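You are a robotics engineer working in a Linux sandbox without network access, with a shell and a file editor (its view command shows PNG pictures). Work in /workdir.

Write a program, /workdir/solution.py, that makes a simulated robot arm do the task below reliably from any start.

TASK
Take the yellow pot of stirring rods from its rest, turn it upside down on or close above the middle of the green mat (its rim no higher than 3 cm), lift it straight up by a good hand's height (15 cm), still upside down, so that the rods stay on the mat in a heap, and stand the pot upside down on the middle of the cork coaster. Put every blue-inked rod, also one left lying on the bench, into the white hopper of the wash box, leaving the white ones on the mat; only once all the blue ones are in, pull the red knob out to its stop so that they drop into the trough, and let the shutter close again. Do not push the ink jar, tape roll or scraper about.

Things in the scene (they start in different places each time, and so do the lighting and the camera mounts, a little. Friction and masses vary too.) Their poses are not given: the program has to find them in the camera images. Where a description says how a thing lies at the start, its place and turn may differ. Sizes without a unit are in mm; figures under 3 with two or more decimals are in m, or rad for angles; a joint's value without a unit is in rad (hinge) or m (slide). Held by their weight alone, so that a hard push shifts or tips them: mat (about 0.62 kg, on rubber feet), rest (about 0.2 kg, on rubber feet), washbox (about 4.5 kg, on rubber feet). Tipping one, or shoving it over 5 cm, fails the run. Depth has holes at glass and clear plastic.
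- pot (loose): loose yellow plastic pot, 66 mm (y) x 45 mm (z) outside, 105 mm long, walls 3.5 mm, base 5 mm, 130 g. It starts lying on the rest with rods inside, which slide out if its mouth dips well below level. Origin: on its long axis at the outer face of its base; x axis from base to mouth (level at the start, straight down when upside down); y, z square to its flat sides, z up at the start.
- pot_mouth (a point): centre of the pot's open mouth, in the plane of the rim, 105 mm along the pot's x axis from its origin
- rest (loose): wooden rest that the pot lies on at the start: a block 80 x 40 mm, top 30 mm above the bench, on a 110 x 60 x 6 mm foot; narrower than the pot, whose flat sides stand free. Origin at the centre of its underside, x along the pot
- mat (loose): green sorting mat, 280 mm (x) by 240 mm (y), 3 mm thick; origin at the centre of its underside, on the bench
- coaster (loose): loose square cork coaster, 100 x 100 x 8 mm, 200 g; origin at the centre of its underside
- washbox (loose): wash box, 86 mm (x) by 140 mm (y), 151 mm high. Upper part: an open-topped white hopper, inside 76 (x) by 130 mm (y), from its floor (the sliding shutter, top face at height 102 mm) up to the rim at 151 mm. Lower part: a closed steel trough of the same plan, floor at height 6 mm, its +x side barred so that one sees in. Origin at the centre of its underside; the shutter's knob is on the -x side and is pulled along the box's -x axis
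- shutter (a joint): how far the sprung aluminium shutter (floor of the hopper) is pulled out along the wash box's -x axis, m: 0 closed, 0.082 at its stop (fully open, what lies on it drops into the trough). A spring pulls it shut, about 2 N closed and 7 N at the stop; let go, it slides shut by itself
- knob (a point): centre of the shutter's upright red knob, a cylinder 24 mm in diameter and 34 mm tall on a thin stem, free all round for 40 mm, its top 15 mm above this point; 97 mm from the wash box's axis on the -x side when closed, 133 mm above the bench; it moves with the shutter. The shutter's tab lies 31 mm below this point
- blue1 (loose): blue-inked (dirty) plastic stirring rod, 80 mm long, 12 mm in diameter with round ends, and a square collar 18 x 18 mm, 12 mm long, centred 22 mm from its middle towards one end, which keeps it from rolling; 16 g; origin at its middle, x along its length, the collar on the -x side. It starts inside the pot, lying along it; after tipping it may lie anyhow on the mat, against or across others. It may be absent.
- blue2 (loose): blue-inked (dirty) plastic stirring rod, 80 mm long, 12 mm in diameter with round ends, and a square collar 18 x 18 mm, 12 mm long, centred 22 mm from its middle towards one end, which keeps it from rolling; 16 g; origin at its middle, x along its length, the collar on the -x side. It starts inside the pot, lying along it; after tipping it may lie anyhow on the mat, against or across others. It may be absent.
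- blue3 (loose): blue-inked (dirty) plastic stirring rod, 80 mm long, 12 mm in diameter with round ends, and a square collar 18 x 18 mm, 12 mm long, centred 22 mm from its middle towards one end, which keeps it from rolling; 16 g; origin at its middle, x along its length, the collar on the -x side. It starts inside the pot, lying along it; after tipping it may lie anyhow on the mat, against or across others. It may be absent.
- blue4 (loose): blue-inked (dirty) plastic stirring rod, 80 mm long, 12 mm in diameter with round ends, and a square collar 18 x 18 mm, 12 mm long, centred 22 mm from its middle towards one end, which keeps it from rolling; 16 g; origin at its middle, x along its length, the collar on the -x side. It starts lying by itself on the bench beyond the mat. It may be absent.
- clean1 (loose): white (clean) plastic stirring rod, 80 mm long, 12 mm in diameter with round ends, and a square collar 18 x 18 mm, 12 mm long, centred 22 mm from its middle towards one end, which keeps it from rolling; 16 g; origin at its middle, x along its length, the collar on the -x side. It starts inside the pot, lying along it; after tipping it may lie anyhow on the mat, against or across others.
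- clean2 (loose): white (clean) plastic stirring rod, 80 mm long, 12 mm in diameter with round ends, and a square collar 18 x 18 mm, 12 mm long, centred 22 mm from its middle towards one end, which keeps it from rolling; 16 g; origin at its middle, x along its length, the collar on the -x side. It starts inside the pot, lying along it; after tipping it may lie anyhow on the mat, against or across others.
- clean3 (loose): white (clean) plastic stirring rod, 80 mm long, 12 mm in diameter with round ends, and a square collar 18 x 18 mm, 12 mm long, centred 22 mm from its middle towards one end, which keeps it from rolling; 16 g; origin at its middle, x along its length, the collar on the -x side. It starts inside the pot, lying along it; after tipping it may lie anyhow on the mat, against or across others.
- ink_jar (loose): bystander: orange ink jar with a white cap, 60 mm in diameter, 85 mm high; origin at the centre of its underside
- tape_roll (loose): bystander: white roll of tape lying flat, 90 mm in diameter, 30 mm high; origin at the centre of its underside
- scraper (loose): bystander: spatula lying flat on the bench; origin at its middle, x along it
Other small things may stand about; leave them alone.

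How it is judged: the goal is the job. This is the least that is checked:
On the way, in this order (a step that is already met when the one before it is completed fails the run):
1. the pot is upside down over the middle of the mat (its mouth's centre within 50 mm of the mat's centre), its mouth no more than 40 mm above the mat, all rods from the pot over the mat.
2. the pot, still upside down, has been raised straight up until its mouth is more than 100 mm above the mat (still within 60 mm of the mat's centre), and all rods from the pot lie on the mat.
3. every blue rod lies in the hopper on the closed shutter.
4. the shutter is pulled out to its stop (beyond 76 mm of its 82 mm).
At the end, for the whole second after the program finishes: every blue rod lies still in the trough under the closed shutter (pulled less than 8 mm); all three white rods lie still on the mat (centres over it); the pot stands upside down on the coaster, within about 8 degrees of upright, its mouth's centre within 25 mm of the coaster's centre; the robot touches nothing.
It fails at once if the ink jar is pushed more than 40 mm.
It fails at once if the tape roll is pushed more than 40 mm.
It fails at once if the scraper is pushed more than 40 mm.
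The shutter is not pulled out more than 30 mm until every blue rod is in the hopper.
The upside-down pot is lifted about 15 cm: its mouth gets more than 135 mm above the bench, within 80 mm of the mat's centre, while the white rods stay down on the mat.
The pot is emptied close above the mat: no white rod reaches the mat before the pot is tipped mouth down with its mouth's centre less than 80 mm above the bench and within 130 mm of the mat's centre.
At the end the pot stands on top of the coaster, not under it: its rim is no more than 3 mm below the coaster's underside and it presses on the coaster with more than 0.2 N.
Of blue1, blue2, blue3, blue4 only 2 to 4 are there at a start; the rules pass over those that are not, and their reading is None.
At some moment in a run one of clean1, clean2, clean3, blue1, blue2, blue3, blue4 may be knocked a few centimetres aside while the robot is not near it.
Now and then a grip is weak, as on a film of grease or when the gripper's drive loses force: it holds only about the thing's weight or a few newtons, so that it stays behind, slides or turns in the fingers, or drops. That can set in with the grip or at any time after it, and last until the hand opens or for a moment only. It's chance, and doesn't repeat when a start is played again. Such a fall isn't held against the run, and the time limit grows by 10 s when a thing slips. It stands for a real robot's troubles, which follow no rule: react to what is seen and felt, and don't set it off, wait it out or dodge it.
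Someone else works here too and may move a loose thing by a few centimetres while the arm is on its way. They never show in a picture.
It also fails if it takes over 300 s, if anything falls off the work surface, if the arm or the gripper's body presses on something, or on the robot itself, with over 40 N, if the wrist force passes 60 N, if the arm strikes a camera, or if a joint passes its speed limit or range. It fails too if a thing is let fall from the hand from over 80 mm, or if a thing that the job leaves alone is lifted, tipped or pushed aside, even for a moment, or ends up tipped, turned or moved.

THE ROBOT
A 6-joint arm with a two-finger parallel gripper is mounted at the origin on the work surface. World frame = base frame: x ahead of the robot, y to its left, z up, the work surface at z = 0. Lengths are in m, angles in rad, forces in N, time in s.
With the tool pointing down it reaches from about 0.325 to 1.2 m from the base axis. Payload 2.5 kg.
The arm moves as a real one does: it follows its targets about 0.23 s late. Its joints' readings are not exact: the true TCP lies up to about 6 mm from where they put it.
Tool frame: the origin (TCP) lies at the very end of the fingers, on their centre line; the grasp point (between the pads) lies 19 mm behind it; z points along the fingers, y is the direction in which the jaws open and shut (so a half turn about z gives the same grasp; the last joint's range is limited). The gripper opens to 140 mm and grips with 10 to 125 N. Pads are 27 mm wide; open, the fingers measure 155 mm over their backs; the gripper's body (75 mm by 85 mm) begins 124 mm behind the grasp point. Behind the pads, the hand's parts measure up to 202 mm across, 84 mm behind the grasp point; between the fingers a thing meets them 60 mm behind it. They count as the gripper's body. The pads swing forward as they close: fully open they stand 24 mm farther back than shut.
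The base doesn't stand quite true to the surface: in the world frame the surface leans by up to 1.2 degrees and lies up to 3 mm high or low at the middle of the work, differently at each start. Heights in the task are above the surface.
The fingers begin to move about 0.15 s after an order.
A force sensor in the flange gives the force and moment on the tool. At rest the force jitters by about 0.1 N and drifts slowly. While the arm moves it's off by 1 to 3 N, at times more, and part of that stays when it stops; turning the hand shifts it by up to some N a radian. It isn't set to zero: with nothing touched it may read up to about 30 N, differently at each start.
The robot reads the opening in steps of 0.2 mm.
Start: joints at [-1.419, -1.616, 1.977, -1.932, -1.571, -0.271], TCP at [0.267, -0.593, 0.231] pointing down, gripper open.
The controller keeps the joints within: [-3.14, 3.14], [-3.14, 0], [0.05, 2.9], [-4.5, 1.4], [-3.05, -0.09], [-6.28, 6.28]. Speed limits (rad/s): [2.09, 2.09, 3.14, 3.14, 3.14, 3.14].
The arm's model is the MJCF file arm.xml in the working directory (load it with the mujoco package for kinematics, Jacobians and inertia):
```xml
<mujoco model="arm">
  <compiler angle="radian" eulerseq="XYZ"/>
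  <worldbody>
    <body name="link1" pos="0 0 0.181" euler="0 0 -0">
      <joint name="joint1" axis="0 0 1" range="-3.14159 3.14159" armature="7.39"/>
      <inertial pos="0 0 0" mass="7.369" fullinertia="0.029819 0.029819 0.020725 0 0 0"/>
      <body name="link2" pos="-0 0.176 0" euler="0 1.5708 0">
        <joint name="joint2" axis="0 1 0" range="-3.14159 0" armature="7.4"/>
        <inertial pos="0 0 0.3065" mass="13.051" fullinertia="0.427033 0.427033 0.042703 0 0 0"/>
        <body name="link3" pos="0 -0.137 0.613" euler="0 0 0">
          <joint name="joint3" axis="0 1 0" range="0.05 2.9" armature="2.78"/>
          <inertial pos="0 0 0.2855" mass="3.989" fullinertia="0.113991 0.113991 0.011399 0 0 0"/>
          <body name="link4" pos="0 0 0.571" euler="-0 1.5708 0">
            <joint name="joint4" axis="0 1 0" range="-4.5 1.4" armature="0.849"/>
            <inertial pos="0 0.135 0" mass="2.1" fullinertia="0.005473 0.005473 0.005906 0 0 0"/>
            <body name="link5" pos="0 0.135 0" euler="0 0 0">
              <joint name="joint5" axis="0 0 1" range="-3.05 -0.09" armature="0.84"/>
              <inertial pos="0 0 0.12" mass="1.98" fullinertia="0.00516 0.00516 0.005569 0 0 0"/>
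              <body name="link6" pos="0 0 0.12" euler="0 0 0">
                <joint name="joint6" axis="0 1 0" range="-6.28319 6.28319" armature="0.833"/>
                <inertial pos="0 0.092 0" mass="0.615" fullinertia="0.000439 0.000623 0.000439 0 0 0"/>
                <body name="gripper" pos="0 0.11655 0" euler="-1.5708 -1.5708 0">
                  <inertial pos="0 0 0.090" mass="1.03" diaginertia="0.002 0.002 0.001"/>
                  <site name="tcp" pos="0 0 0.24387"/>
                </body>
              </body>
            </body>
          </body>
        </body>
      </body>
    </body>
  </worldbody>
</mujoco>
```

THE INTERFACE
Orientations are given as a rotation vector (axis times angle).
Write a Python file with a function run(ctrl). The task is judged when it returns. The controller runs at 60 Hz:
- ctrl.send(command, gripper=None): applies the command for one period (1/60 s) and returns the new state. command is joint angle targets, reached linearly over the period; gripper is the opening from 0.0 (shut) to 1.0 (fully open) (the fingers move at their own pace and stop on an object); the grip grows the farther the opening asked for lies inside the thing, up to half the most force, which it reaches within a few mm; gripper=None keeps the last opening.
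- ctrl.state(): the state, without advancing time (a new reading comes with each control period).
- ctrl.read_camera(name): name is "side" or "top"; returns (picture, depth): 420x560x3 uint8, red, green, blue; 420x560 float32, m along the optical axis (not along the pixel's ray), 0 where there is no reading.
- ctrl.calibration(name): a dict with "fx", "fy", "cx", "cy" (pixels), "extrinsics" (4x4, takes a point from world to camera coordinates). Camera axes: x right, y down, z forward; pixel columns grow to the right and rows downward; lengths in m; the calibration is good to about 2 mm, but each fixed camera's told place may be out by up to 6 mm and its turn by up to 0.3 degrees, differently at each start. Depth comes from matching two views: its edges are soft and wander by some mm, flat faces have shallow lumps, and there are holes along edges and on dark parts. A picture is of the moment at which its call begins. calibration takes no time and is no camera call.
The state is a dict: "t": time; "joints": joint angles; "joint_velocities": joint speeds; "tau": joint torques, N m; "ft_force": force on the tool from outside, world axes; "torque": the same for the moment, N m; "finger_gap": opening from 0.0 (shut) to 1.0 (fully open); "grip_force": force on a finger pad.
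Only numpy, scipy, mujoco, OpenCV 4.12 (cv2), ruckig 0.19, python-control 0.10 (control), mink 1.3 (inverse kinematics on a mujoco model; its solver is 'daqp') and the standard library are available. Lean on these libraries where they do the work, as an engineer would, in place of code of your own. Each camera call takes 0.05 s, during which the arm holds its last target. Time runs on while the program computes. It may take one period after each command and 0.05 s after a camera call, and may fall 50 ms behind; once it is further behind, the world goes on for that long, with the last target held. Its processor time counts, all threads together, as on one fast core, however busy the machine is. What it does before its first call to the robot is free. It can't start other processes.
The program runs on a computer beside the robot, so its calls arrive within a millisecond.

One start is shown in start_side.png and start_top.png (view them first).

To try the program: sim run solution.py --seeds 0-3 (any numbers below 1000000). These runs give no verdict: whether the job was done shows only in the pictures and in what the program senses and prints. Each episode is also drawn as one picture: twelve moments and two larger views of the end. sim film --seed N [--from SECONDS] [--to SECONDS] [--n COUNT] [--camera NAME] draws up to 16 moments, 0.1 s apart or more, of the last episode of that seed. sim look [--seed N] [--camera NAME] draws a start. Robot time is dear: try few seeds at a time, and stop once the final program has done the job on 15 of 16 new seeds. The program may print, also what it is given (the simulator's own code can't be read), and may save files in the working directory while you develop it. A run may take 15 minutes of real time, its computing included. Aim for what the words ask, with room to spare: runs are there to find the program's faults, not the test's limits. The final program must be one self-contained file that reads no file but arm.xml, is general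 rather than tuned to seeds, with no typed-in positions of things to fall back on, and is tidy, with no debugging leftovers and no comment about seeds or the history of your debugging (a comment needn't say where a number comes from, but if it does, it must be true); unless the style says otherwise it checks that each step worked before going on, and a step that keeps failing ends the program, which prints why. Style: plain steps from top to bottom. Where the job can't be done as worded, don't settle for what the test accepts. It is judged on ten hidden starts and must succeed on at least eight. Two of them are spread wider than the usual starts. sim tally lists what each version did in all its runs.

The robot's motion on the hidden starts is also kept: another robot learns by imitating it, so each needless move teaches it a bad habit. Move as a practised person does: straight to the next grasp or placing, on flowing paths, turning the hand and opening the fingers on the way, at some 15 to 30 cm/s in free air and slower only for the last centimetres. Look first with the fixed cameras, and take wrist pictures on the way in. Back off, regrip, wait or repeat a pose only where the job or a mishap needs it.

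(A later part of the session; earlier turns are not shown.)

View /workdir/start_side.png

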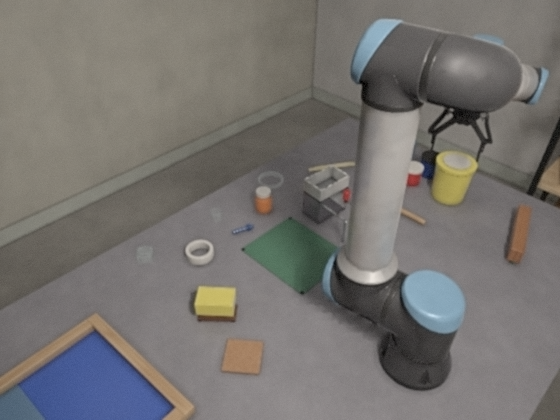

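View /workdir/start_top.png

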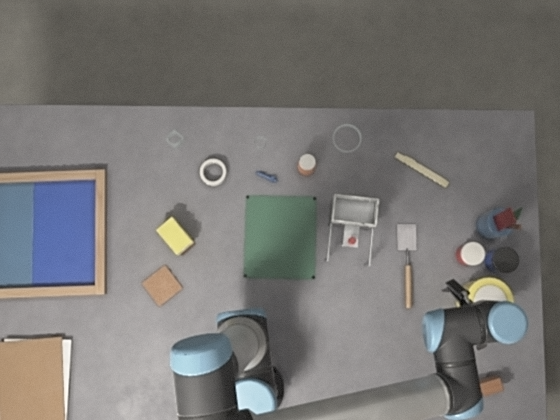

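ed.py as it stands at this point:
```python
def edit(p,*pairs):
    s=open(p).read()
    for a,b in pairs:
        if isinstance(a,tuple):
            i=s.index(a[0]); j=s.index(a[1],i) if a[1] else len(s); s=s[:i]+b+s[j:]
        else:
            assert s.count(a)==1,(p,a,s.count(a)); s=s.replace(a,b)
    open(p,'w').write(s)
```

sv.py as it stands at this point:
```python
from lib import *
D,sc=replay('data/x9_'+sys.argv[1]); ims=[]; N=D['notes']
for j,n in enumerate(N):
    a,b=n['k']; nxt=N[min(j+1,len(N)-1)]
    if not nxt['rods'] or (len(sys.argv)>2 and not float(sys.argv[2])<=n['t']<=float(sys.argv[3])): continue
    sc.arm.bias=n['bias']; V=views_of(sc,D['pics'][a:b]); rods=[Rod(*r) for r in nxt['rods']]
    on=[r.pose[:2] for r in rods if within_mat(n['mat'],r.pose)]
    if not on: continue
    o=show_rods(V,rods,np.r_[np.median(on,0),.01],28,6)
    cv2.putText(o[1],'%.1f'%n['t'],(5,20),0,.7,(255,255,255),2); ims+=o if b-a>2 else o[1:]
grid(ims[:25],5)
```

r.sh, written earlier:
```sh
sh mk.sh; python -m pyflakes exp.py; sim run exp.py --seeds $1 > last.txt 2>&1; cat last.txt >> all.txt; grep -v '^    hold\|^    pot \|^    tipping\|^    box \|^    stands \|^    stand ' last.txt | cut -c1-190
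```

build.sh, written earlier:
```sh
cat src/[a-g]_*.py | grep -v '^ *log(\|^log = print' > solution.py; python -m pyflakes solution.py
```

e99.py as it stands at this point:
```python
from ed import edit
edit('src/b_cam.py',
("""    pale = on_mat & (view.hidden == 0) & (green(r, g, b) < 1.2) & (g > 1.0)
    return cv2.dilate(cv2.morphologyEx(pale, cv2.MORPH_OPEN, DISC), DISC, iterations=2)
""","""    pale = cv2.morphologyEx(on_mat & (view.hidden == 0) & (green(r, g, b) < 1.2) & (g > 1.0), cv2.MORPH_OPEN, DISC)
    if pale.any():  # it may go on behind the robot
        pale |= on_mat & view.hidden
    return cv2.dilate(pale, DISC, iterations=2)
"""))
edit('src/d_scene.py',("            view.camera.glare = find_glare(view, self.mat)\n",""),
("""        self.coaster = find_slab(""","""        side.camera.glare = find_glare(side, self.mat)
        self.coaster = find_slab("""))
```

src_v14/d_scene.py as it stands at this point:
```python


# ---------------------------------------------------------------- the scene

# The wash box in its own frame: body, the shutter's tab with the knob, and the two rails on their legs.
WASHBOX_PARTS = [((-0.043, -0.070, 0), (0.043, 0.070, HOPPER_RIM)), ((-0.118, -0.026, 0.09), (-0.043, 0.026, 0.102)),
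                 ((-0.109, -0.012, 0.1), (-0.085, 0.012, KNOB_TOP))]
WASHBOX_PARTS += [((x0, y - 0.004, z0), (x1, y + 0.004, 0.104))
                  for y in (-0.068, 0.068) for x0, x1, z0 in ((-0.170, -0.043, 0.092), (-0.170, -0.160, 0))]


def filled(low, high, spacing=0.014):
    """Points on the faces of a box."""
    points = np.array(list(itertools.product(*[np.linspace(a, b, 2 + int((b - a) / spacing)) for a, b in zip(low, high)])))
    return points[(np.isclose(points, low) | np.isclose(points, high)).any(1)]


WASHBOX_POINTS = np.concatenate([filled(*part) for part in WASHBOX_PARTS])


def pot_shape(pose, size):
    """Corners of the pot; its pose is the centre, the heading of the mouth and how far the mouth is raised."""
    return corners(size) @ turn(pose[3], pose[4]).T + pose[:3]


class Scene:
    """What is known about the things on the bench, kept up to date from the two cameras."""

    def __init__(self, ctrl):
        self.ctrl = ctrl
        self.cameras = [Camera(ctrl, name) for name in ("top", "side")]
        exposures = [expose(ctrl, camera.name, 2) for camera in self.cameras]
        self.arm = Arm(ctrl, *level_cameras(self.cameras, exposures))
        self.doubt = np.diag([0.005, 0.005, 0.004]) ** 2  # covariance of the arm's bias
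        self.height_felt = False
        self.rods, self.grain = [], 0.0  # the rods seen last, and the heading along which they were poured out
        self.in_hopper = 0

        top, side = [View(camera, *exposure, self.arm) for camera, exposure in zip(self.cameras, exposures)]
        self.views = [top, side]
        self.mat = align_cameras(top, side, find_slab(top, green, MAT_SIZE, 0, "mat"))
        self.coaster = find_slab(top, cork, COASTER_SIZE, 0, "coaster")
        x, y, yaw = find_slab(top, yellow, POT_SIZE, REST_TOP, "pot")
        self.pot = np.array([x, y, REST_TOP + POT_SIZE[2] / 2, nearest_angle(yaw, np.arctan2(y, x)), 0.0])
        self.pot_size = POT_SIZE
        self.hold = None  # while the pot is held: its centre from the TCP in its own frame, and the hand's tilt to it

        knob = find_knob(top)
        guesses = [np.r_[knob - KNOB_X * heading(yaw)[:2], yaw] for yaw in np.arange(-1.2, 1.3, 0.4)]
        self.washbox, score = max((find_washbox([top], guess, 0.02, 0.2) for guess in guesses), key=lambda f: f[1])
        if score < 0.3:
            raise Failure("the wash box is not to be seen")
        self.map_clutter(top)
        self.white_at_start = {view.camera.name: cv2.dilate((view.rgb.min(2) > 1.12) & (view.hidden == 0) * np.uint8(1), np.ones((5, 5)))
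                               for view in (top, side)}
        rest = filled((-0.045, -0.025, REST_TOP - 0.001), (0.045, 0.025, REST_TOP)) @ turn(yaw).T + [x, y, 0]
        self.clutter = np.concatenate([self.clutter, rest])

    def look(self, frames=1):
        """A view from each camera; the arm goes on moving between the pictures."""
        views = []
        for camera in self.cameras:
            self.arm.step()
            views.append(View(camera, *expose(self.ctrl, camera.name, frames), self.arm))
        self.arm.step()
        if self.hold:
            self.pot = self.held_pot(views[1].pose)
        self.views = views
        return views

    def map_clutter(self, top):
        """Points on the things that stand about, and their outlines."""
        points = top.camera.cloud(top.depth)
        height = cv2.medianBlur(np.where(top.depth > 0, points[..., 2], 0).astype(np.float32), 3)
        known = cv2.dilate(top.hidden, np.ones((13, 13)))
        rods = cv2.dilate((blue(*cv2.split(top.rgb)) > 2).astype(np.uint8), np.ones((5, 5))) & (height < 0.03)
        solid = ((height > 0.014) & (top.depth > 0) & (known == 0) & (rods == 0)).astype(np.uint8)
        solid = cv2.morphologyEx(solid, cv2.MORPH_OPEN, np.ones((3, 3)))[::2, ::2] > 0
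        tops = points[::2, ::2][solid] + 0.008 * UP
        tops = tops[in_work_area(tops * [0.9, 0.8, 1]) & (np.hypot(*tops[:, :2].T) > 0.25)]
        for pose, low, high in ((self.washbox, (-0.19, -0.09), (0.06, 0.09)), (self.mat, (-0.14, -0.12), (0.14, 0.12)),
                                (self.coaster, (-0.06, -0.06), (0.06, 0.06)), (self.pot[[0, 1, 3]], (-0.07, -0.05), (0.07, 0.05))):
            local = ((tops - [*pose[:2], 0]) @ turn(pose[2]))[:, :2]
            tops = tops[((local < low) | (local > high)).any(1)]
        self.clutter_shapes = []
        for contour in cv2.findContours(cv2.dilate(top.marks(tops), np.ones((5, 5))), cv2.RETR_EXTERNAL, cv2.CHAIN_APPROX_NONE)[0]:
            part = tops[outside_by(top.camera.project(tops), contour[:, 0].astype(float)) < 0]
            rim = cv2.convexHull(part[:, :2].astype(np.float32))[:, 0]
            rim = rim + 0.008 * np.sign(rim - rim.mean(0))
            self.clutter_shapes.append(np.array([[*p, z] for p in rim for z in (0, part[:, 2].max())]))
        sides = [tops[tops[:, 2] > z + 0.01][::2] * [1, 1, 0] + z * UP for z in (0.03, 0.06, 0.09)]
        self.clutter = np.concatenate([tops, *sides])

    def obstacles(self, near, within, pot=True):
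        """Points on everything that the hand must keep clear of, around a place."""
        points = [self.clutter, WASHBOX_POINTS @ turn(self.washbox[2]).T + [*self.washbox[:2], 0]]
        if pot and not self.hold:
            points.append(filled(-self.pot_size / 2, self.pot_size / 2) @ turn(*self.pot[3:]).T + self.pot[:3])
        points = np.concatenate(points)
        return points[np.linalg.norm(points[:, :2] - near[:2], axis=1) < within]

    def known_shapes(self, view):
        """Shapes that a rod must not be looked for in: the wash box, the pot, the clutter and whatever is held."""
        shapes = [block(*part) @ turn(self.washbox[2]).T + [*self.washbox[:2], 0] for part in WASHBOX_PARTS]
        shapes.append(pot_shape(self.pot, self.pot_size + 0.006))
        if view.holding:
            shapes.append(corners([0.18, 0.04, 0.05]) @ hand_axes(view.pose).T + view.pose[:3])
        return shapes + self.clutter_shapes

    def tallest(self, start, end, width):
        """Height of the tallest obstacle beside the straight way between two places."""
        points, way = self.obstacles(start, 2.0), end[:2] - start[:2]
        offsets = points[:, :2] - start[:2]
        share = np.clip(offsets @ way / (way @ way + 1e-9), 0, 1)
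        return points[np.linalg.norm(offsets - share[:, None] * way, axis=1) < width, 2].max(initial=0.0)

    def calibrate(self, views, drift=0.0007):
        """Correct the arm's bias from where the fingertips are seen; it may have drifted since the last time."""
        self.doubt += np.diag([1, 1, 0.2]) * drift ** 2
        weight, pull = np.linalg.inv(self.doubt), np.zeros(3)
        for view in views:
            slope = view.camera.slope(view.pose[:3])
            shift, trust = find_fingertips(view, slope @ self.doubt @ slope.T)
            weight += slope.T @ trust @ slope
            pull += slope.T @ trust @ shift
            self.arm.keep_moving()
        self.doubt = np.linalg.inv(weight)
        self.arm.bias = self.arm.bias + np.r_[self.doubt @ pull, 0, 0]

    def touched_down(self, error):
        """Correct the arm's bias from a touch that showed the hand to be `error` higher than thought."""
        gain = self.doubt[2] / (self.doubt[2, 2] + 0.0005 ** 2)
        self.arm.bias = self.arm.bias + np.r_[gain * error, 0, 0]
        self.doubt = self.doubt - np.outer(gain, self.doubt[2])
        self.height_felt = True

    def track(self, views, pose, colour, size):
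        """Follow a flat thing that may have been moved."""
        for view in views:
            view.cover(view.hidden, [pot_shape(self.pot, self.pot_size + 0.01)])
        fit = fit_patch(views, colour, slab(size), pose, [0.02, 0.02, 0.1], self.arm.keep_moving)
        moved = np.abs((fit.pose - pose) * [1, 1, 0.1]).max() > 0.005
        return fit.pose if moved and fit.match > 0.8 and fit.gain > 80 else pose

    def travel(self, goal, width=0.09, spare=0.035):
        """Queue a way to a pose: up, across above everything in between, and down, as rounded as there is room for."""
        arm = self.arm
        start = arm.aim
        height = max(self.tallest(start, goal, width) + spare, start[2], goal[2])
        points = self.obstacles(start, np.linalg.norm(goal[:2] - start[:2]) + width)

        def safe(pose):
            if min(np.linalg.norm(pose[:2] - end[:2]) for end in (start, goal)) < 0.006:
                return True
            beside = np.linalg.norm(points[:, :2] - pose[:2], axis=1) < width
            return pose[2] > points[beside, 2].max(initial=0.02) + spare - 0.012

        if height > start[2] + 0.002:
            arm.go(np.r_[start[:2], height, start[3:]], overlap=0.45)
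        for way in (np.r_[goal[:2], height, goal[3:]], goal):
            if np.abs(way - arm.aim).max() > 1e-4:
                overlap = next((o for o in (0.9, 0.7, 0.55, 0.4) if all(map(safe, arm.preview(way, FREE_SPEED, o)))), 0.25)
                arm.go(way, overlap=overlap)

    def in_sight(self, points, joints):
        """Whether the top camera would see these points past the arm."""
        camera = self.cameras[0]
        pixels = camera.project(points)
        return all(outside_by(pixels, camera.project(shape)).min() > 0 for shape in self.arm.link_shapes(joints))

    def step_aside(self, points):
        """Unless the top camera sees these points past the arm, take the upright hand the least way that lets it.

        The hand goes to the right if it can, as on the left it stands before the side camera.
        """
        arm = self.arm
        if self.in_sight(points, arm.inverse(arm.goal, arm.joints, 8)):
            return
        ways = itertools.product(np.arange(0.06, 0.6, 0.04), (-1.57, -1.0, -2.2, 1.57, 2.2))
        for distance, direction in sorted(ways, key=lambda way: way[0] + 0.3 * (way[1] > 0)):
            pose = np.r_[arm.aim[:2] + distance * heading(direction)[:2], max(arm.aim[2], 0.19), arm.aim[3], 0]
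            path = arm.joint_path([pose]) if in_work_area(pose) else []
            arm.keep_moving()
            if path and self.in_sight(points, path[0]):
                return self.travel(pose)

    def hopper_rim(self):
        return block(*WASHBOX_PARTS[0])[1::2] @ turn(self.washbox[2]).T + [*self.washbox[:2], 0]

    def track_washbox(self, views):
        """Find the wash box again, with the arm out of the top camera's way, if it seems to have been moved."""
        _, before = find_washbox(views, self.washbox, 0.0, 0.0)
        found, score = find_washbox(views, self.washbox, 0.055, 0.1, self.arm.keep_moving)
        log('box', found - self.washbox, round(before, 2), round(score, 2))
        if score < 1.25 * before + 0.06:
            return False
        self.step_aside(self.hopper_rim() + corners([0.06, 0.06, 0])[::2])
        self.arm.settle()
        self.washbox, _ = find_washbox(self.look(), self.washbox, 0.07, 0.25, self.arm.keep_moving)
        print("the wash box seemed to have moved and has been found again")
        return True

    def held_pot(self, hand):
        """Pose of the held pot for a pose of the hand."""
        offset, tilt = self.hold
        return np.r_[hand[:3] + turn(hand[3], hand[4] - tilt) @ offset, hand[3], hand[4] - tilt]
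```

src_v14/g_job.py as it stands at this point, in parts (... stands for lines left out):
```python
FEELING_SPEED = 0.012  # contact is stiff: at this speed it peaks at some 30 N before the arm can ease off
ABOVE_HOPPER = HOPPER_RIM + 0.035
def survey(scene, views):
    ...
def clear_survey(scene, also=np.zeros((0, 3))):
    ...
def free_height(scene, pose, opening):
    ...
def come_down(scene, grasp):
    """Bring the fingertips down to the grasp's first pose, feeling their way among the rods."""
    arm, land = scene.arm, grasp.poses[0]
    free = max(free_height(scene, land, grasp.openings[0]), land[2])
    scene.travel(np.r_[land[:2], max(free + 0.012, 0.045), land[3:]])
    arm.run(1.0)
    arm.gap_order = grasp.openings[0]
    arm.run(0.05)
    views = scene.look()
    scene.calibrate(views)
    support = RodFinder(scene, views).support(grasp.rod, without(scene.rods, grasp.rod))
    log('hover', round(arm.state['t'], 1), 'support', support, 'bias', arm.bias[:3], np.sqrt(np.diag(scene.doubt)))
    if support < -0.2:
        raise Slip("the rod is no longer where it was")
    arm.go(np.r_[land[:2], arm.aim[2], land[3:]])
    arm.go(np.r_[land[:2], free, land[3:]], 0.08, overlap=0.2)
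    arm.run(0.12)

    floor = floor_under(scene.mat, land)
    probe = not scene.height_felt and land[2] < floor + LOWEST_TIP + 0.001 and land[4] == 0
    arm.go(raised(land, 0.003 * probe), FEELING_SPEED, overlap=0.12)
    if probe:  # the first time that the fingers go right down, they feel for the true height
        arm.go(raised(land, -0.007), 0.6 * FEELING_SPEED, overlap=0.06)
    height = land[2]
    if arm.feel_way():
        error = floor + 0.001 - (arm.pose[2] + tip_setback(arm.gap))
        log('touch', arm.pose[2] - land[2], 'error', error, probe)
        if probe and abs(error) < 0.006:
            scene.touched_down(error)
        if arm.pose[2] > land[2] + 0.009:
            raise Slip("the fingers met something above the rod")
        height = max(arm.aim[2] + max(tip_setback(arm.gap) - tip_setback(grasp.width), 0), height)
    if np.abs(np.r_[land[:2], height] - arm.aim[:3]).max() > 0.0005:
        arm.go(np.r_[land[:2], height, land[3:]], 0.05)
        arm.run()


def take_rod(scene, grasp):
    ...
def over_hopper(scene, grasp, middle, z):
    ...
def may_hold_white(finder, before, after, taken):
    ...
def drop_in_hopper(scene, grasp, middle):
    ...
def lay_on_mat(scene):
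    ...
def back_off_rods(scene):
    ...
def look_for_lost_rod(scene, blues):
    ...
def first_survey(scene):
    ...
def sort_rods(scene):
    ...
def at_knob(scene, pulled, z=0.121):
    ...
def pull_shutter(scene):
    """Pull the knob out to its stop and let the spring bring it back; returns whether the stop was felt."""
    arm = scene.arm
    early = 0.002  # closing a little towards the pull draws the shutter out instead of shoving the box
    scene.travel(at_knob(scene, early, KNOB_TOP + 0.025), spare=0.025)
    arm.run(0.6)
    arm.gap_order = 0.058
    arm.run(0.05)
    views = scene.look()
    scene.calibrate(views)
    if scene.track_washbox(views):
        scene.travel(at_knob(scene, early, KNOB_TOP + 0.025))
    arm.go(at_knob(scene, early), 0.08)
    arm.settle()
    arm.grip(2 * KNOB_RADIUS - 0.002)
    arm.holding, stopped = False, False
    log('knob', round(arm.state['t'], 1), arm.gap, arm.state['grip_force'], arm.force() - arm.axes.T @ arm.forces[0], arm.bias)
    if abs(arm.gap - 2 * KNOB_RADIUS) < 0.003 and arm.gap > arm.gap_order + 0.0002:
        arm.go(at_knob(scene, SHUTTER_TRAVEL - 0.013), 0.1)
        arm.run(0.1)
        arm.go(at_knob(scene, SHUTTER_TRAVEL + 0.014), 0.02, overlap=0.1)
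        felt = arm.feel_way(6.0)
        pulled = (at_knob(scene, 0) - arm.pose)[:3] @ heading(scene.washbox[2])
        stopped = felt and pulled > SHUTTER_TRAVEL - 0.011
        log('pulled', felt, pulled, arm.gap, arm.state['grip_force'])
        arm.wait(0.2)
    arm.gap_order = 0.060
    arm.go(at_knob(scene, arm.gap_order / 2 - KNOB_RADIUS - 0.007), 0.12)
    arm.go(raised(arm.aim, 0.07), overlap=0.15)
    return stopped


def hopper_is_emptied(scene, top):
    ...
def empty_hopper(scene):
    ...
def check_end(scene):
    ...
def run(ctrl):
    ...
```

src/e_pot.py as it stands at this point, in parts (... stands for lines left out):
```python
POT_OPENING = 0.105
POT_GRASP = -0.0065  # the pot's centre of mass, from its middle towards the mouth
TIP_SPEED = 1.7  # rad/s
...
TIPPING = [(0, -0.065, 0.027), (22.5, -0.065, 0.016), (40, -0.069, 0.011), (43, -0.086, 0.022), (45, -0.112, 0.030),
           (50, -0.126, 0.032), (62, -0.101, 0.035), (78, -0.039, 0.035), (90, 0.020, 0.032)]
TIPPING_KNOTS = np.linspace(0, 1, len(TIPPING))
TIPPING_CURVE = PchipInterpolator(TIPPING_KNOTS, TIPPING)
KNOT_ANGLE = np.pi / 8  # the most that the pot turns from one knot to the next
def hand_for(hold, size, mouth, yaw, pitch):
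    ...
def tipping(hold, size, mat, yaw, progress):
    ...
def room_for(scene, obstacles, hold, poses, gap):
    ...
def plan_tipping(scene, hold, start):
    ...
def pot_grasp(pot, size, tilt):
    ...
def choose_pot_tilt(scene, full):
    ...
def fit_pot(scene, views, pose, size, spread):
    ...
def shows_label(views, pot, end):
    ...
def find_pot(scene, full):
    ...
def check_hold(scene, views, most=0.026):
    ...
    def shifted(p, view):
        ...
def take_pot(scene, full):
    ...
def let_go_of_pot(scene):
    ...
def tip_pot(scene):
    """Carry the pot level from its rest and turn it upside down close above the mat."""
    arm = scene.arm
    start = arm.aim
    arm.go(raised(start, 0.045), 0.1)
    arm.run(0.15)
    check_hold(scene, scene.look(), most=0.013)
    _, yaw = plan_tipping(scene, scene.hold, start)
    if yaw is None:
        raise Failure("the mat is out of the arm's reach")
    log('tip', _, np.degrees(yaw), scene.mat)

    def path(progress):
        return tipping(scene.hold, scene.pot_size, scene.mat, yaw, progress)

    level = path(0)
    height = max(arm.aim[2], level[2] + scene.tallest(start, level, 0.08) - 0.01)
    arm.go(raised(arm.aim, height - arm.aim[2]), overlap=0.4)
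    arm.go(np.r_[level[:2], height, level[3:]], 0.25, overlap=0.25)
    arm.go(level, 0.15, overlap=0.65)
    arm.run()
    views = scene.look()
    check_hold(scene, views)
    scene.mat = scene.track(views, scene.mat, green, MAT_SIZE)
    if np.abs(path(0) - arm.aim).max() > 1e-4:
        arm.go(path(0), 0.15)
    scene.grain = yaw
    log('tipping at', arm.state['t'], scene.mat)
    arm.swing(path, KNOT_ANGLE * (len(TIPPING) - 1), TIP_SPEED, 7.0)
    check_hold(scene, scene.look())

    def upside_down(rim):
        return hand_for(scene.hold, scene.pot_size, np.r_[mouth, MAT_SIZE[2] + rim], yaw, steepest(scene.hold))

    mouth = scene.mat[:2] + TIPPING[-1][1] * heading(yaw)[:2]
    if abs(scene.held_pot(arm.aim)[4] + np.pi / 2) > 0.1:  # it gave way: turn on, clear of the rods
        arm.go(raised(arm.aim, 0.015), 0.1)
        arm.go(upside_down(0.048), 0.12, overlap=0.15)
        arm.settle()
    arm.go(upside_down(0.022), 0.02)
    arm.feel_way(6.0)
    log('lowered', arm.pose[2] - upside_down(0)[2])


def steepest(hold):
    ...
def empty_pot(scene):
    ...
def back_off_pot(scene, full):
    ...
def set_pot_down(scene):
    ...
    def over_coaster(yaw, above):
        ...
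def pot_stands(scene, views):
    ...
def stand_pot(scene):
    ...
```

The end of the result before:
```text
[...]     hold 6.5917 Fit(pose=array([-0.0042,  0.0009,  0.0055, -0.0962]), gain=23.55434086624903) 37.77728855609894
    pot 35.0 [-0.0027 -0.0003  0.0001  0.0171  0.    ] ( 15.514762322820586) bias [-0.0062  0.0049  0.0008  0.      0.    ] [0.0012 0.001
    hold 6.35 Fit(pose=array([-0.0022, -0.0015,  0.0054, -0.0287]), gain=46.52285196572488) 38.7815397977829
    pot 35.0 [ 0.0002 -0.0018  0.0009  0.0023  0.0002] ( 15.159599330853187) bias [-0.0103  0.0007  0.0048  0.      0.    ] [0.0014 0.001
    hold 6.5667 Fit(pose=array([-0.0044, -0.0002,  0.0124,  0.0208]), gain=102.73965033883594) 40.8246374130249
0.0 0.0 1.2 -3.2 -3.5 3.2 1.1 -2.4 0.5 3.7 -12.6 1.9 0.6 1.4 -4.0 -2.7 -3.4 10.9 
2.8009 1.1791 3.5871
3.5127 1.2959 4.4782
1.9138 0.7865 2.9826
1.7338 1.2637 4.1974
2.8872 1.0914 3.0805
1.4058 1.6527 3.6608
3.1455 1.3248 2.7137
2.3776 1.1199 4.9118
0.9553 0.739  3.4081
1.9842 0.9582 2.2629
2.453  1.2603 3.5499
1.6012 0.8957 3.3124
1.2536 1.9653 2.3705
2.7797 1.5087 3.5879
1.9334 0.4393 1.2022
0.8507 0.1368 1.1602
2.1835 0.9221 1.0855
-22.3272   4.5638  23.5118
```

```bash
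cd /workdir && python - <<'E'
import re,numpy as np
seed=None;out={}
for l in open('all.txt'):
    m=re.match(r'seed (\d+): ran',l)
    if m: seed=int(m[1])
    m=re.search(r'hover.*bias \[([^\]]*)\]',l)
    if m: b=np.array(m[1].split(),float)
    m=re.search(r'touch (\S+) error (\S+) True',l)
    if m and abs(float(m[2]))<.008: out[seed]=(b*1e3).round(1),round(float(m[2])*1e3,1),round((b[2]+float(m[2]))*1e3,1)
for k,v in out.items(): print(k,*v)
print(np.mean([v[2] for v in out.values()]),np.std([v[2] for v in out.values()]))
E
```

```text
1 [-7.2  6.6 -3.3] -2.4 -5.7
4 [-4.9  3.1 -6.9] -1.4 -8.3
5 [-2.4  2.  -1.6] -3.2 -4.8
8 [-3.8 -4.1  0. ] -3.0 -3.0
9 [-2.6  7.4 -4. ] -0.9 -4.9
10 [-4.7  6.  -5.7] -1.4 -7.1
11 [-5.2  2.7  1.9] -4.2 -2.3
12 [-0.7  8.4 -2.2] -1.1 -3.3
13 [-4.   3.9 -1. ] -4.3 -5.3
14 [-3.3  5.7  1.6] -4.5 -2.9
15 [-7.6  3.4 -2.8] -0.7 -3.5
16 [ 0.2 -2.3 -2.6] -3.1 -5.7
17 [-4.4  3.8 -3.9] -2.7 -6.6
18 [-1.6  7.2 -1. ] -4.0 -5.0
345 [-1.3  4.5  0.3] -3.1 -2.8
326 [-4.6  5.9  0.3] -5.3 -5.0
301 [-8.8  1.5  4.3] -7.7 -3.4
-4.682352941176471 1.6360768334171505
```

```bash
cd /workdir && cat > e99.py <<'E'
from ed import edit
edit('src/d_scene.py',
("""        self.doubt = np.diag([0.005, 0.005, 0.004]) ** 2""","""        self.arm.bias = raised(self.arm.bias, -DROOP)
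        self.doubt = np.diag([0.005, 0.005, 0.002]) ** 2"""))
edit('src/c_arm.py',("""BALL = np""","""DROOP = 0.0045  # m, how much lower than the joints tell the fingertips usually are
BALL = np"""))
edit('src/g_job.py',("abs(error) < 0.006","abs(error) < 0.0075"),("early = 0.002 ","early = 0.005 "))
edit('src/e_pot.py',("upside_down(0.022)","upside_down(0.021)"))
E
python e99.py; sh build.sh; sh r.sh 301,328,311,318
```

```text
seed 301: ran (46.13 s, 0.18 s of it while the program computed)
  peaks (forces smoothed over 0.04 s; joint_speed as a share of its limit): {'wrist_N': 16.31, 'joint_speed': 0.69}; upsets: ['mat was moved 23 mm at 2.4 s']
  printed:
    key 12485
    tip 0.0211393357937625 64.07105743287018 [ 0.4476 -0.0925  0.1311]
    lowered 0.02166675064061989
    stood -7.731811171340919e-05
    rods 21.1 blue 2 white 3 misfit 34
    grasp  21.1 merit 0.0060 col 1 [ 0.707  -0.0518  0.0018  1.8445  0.    ] along 0.004 steps 1 open 0.030
    hover 23.1 support 1.065607 bias [-0.0053 -0.0002 -0.001 ] [0.0013 0.0011 0.0015]
    touch 0.0008182313753596687 error -0.0026454686658385126 True
    gripped 25.6 0.010151999999999998 23.272198140621185
    rods 27.9 blue 1 white 3 misfit 76
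    grasp  28.5 merit -0.0053 col 1 [ 0.4869 -0.0857  0.012   1.2568 -0.5   ] along 0.022 steps 4 open 0.023
    hover 30.6 support 1.2199497 bias [-0.0041 -0.0009 -0.0034] [0.0013 0.0013 0.0006]
    gripped 34.7 0.009776 15.11613417416811
    rods 36.9 blue 0 white 3 misfit 33
    2 blue rods put into the hopper, 3 white ones seen on the mat
    knob 40.0 0.022747999999999997 19.70387578010559 [1.3952 0.557  2.5322] [-0.0023 -0.0009 -0.0032  0.      0.    ]
    pulled True 0.08345117253024298 0.022747999999999997 19.653700590133667
    hopper 0 0.0030915779979068664 [-0.0015  0.      0.    ]
    rods 44.8 blue 0 white 3 misfit 38
    done
seed 328: ran (47.67 s, 0.18 s of it while the program computed)
  peaks (forces smoothed over 0.04 s; joint_speed as a share of its limit): {'wrist_N': 16.14, 'joint_speed': 0.83}; upsets: ['mat was moved 34 mm at 3.0 s']
  printed:
    key 19024
    tip 0.038807769954715375 44.422083343311364 [0.4678 0.0551 0.0551]
    lowered 0.029673815240093757
    stood 0.0006757184643097491
    rods 19.5 blue 3 white 2 misfit 72
    grasp  19.5 merit 0.0060 col 1 [ 0.6885 -0.0136  0.0018  1.4859  0.    ] along 0.004 steps 1 open 0.030
    hover 20.9 support 0.72262466 bias [-0.0062  0.007  -0.0048] [0.0012 0.0011 0.0014]
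    touch 5.3723852029346694e-06 error -0.0018326096756817786 True
    gripped 23.4 0.010151999999999998 23.24209302663803
    rods 25.8 blue 2 white 2 misfit 97
    grasp  26.3 merit 0.0058 col 1 [0.449  0.0888 0.018  0.8121 0.    ] along 0.012 steps 1 open 0.029
    hover 28.4 support 0.9439375 bias [-0.0046  0.0068 -0.0064] [0.001  0.001  0.0006]
    gripped 29.7 0.010151999999999998 23.612982630729675
    rods 32.1 blue 1 white 3 misfit 84
    grasp  32.5 merit 0.0050 col 1 [0.4059 0.0042 0.0244 0.9967 0.    ] along -0.028 steps 1 open 0.035
    hover 34.7 support 1.2244272 bias [-0.004   0.0068 -0.0064] [0.001  0.0011 0.0006]
    gripped 36.0 0.016168 27.010888554032135
    rods 38.4 blue 0 white 3 misfit 32
    3 blue rods put into the hopper, 3 white ones seen on the mat
    knob 41.7 0.022747999999999997 19.83843594789505 [ 2.1385 -0.0364  3.4232] [-0.0029  0.0081 -0.0065  0.      0.    ]
    pulled True 0.08010079610624642 0.022747999999999997 19.710478484630585
    hopper 0 -0.00027887284985352034 [-0.0015  0.0005  0.    ]
    rods 46.3 blue 0 white 3 misfit 46
    done
seed 311: ran (60.17 s, 0.18 s of it while the program computed)
  peaks (forces smoothed over 0.04 s; joint_speed as a share of its limit): {'wrist_N': 22.09, 'joint_speed': 0.66}; upsets: ['clean2 knocked at 37.4 s']
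  printed:
    key 9533
    tip 0.04 23.197483141270922 [ 0.4656 -0.0379  0.0594]
    lowered 0.021652967039688262
    stood -0.0039059462138649054
    rods 20.1 blue 2 white 2 misfit 58
    grasp  20.2 merit 0.0011 col 1 [ 0.467  -0.0041  0.0048  0.355   0.    ] along 0.029 steps 4 open 0.023
    hover 21.6 support 0.9293551 bias [-0.0005 -0.0022 -0.0045] [0.0019 0.0015 0.0019]
    touch -0.002991632863381599 error 0.0021474362368375 True
    gripped 26.9 0.009212 0.0
    the fingers did not close on one rod; looking again
    rods 29.2 blue 2 white 2 misfit 67
    grasp  29.3 merit 0.0050 col 1 [ 0.3865 -0.031   0.0087  0.3785  0.    ] along -0.028 steps 1 open 0.038
    hover 30.5 support 1.5497207e-07 bias [-0.     -0.0011 -0.0025] [0.0012 0.0013 0.0006]
    gripped 31.8 0.016544 35.752501673050574
    the wash box seemed to have moved and has been found again
    rods 36.9 blue 1 white 2 misfit 34
    grasp  37.6 merit -0.0000 col 1 [ 0.4209 -0.0773  0.0046  0.5928  0.    ] along -0.040 steps 1 open 0.027
    hover 39.8 support 3.222376e-08 bias [ 0.0003 -0.0015 -0.0024] [0.0012 0.0013 0.0006]
    touch 0.0167234146143637 error -0.0181680278107814 False
    the fingers met something above the rod; looking again
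    rods 43.4 blue 1 white 2 misfit 30
    grasp  43.4 merit 0.0012 col 1 [ 0.4806 -0.0362  0.0048  0.6695  0.    ] along 0.031 steps 4 open 0.023
    hover 44.9 support 1.0682027 bias [ 0.0003 -0.0015 -0.0024] [0.0014 0.0015 0.0007]
    gripped 48.8 0.009963999999999999 19.909891113638878
    rods 50.7 blue 0 white 2 misfit 10
    2 blue rods put into the hopper, 2 white ones seen on the mat
    knob 54.2 0.022747999999999997 19.975290298461914 [2.122  1.5919 3.5818] [ 0.0007 -0.0018 -0.0023  0.      0.    ]
    pulled True 0.0833989685168132 0.022747999999999997 19.99348372220993
    hopper 0 0.0020550483048766555 [-0.001  0.002  0.   ]
    rods 58.8 blue 0 white 2 misfit 10
    done
seed 318: ran (42.36 s, 0.17 s of it while the program computed)
  peaks (forces smoothed over 0.04 s; joint_speed as a share of its limit): {'wrist_N': 17.59, 'joint_speed': 0.71}; upsets: ['clean3 knocked at 39.6 s']
  printed:
    key 22986
    tip 0.03847955502677793 26.712955566568702 [ 0.4851 -0.0946  3.0238]
    lowered 0.02166756388816577
    stood -0.002691326213618221
    rods 18.8 blue 2 white 3 misfit 59
    grasp  18.8 merit 0.0004 col 1 [ 0.4603 -0.1255  0.0222  0.793   0.    ] along -0.032 steps 1 open 0.025
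    hover 20.4 support 1.0080762 bias [-0.0023  0.0041 -0.0027] [0.0016 0.0013 0.0016]
    gripped 22.4 0.016732 36.228736934572225
    rods 24.8 blue 1 white 3 misfit 50
    grasp  25.4 merit 0.0010 col 1 [ 0.4051 -0.115   0.0105  0.5879  0.    ] along -0.040 steps 1 open 0.030
    hover 27.8 support 1.023772 bias [-0.0013  0.0043 -0.0028] [0.0015 0.0014 0.0016]
    gripped 30.5 0.009776 12.687230799347162
    rods 33.0 blue 0 white 3 misfit 19
    2 blue rods put into the hopper, 3 white ones seen on the mat
    knob 36.5 0.022747999999999997 19.471301436424255 [2.3548 0.5111 4.1744] [-0.0013  0.0043 -0.0028  0.      0.    ]
    pulled True 0.08007020772783964 0.022747999999999997 19.4353786110878
    hopper 0 -0.001049225055747019 [-0.001   0.0005  0.    ]
    rods 41.0 blue 0 white 3 misfit 25
    done
seed 301 drawn, picture: /workdir/pics/film_62_301.png
seed 311 drawn, picture: /workdir/pics/film_62_311.png
seed 318 drawn, picture: /workdir/pics/film_62_318.png
seed 328 drawn, picture: /workdir/pics/film_62_328.png
4 run
```

View /workdir/pics/film_62_311.png

```bash
cd /workdir && sed -n '/seed 311: ran/,/done/p' last.txt | grep 'box'; python sv.py 9533
```

View /workdir/pics/a.png

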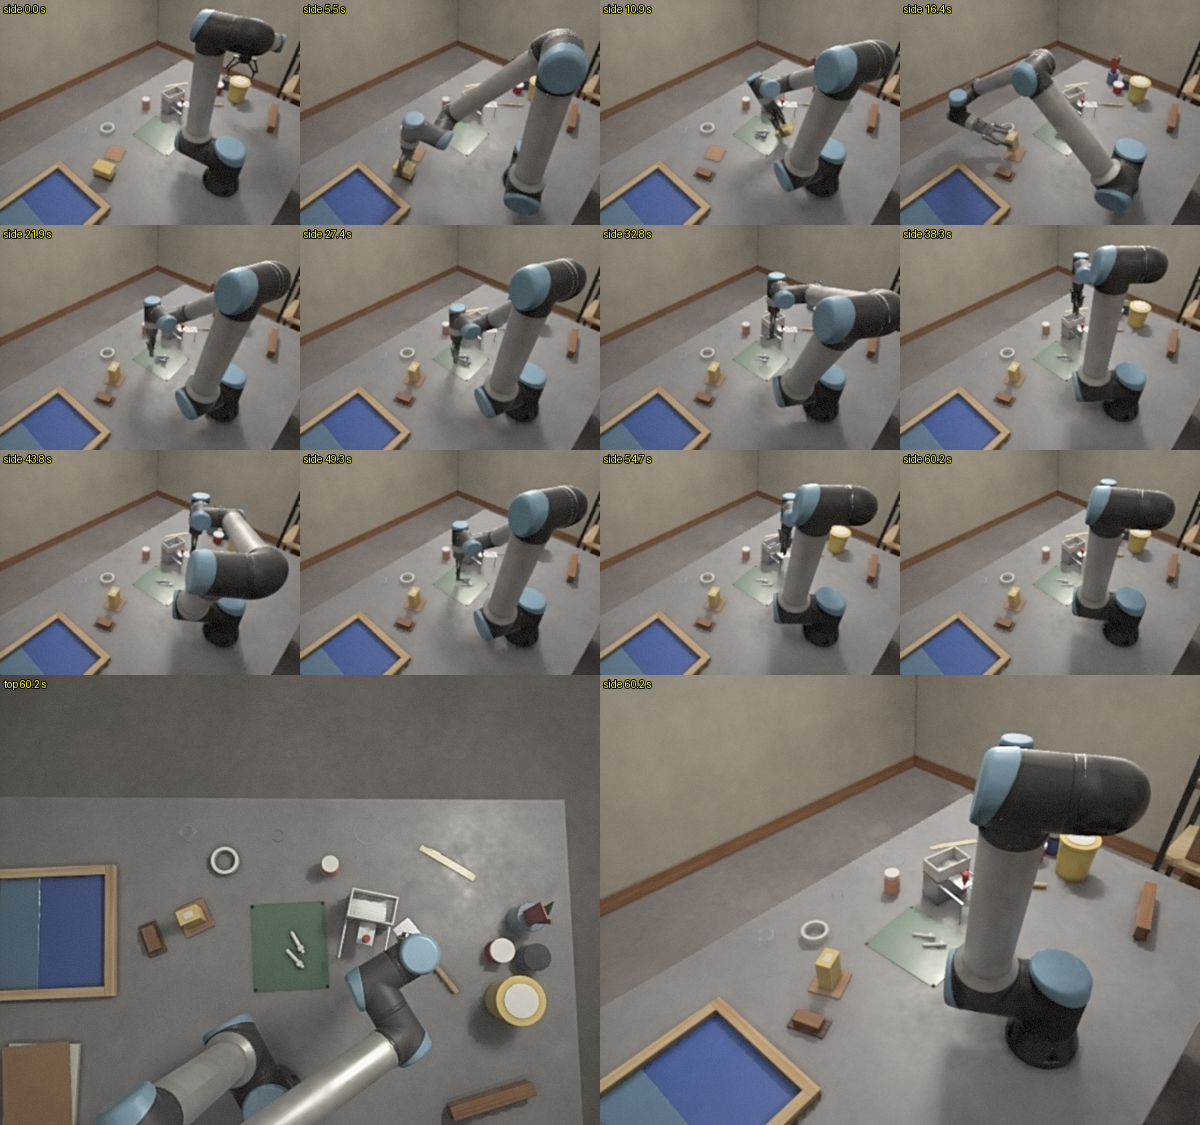

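```text
    box [-0.0027 -0.0102 -0.0575] 0.3 0.48
    the wash box seemed to have moved and has been found again
    box [-0.002  -0.0095  0.0075] 0.44 0.53
    box [ 0.     -0.0015  0.01  ] 0.64 0.64
```

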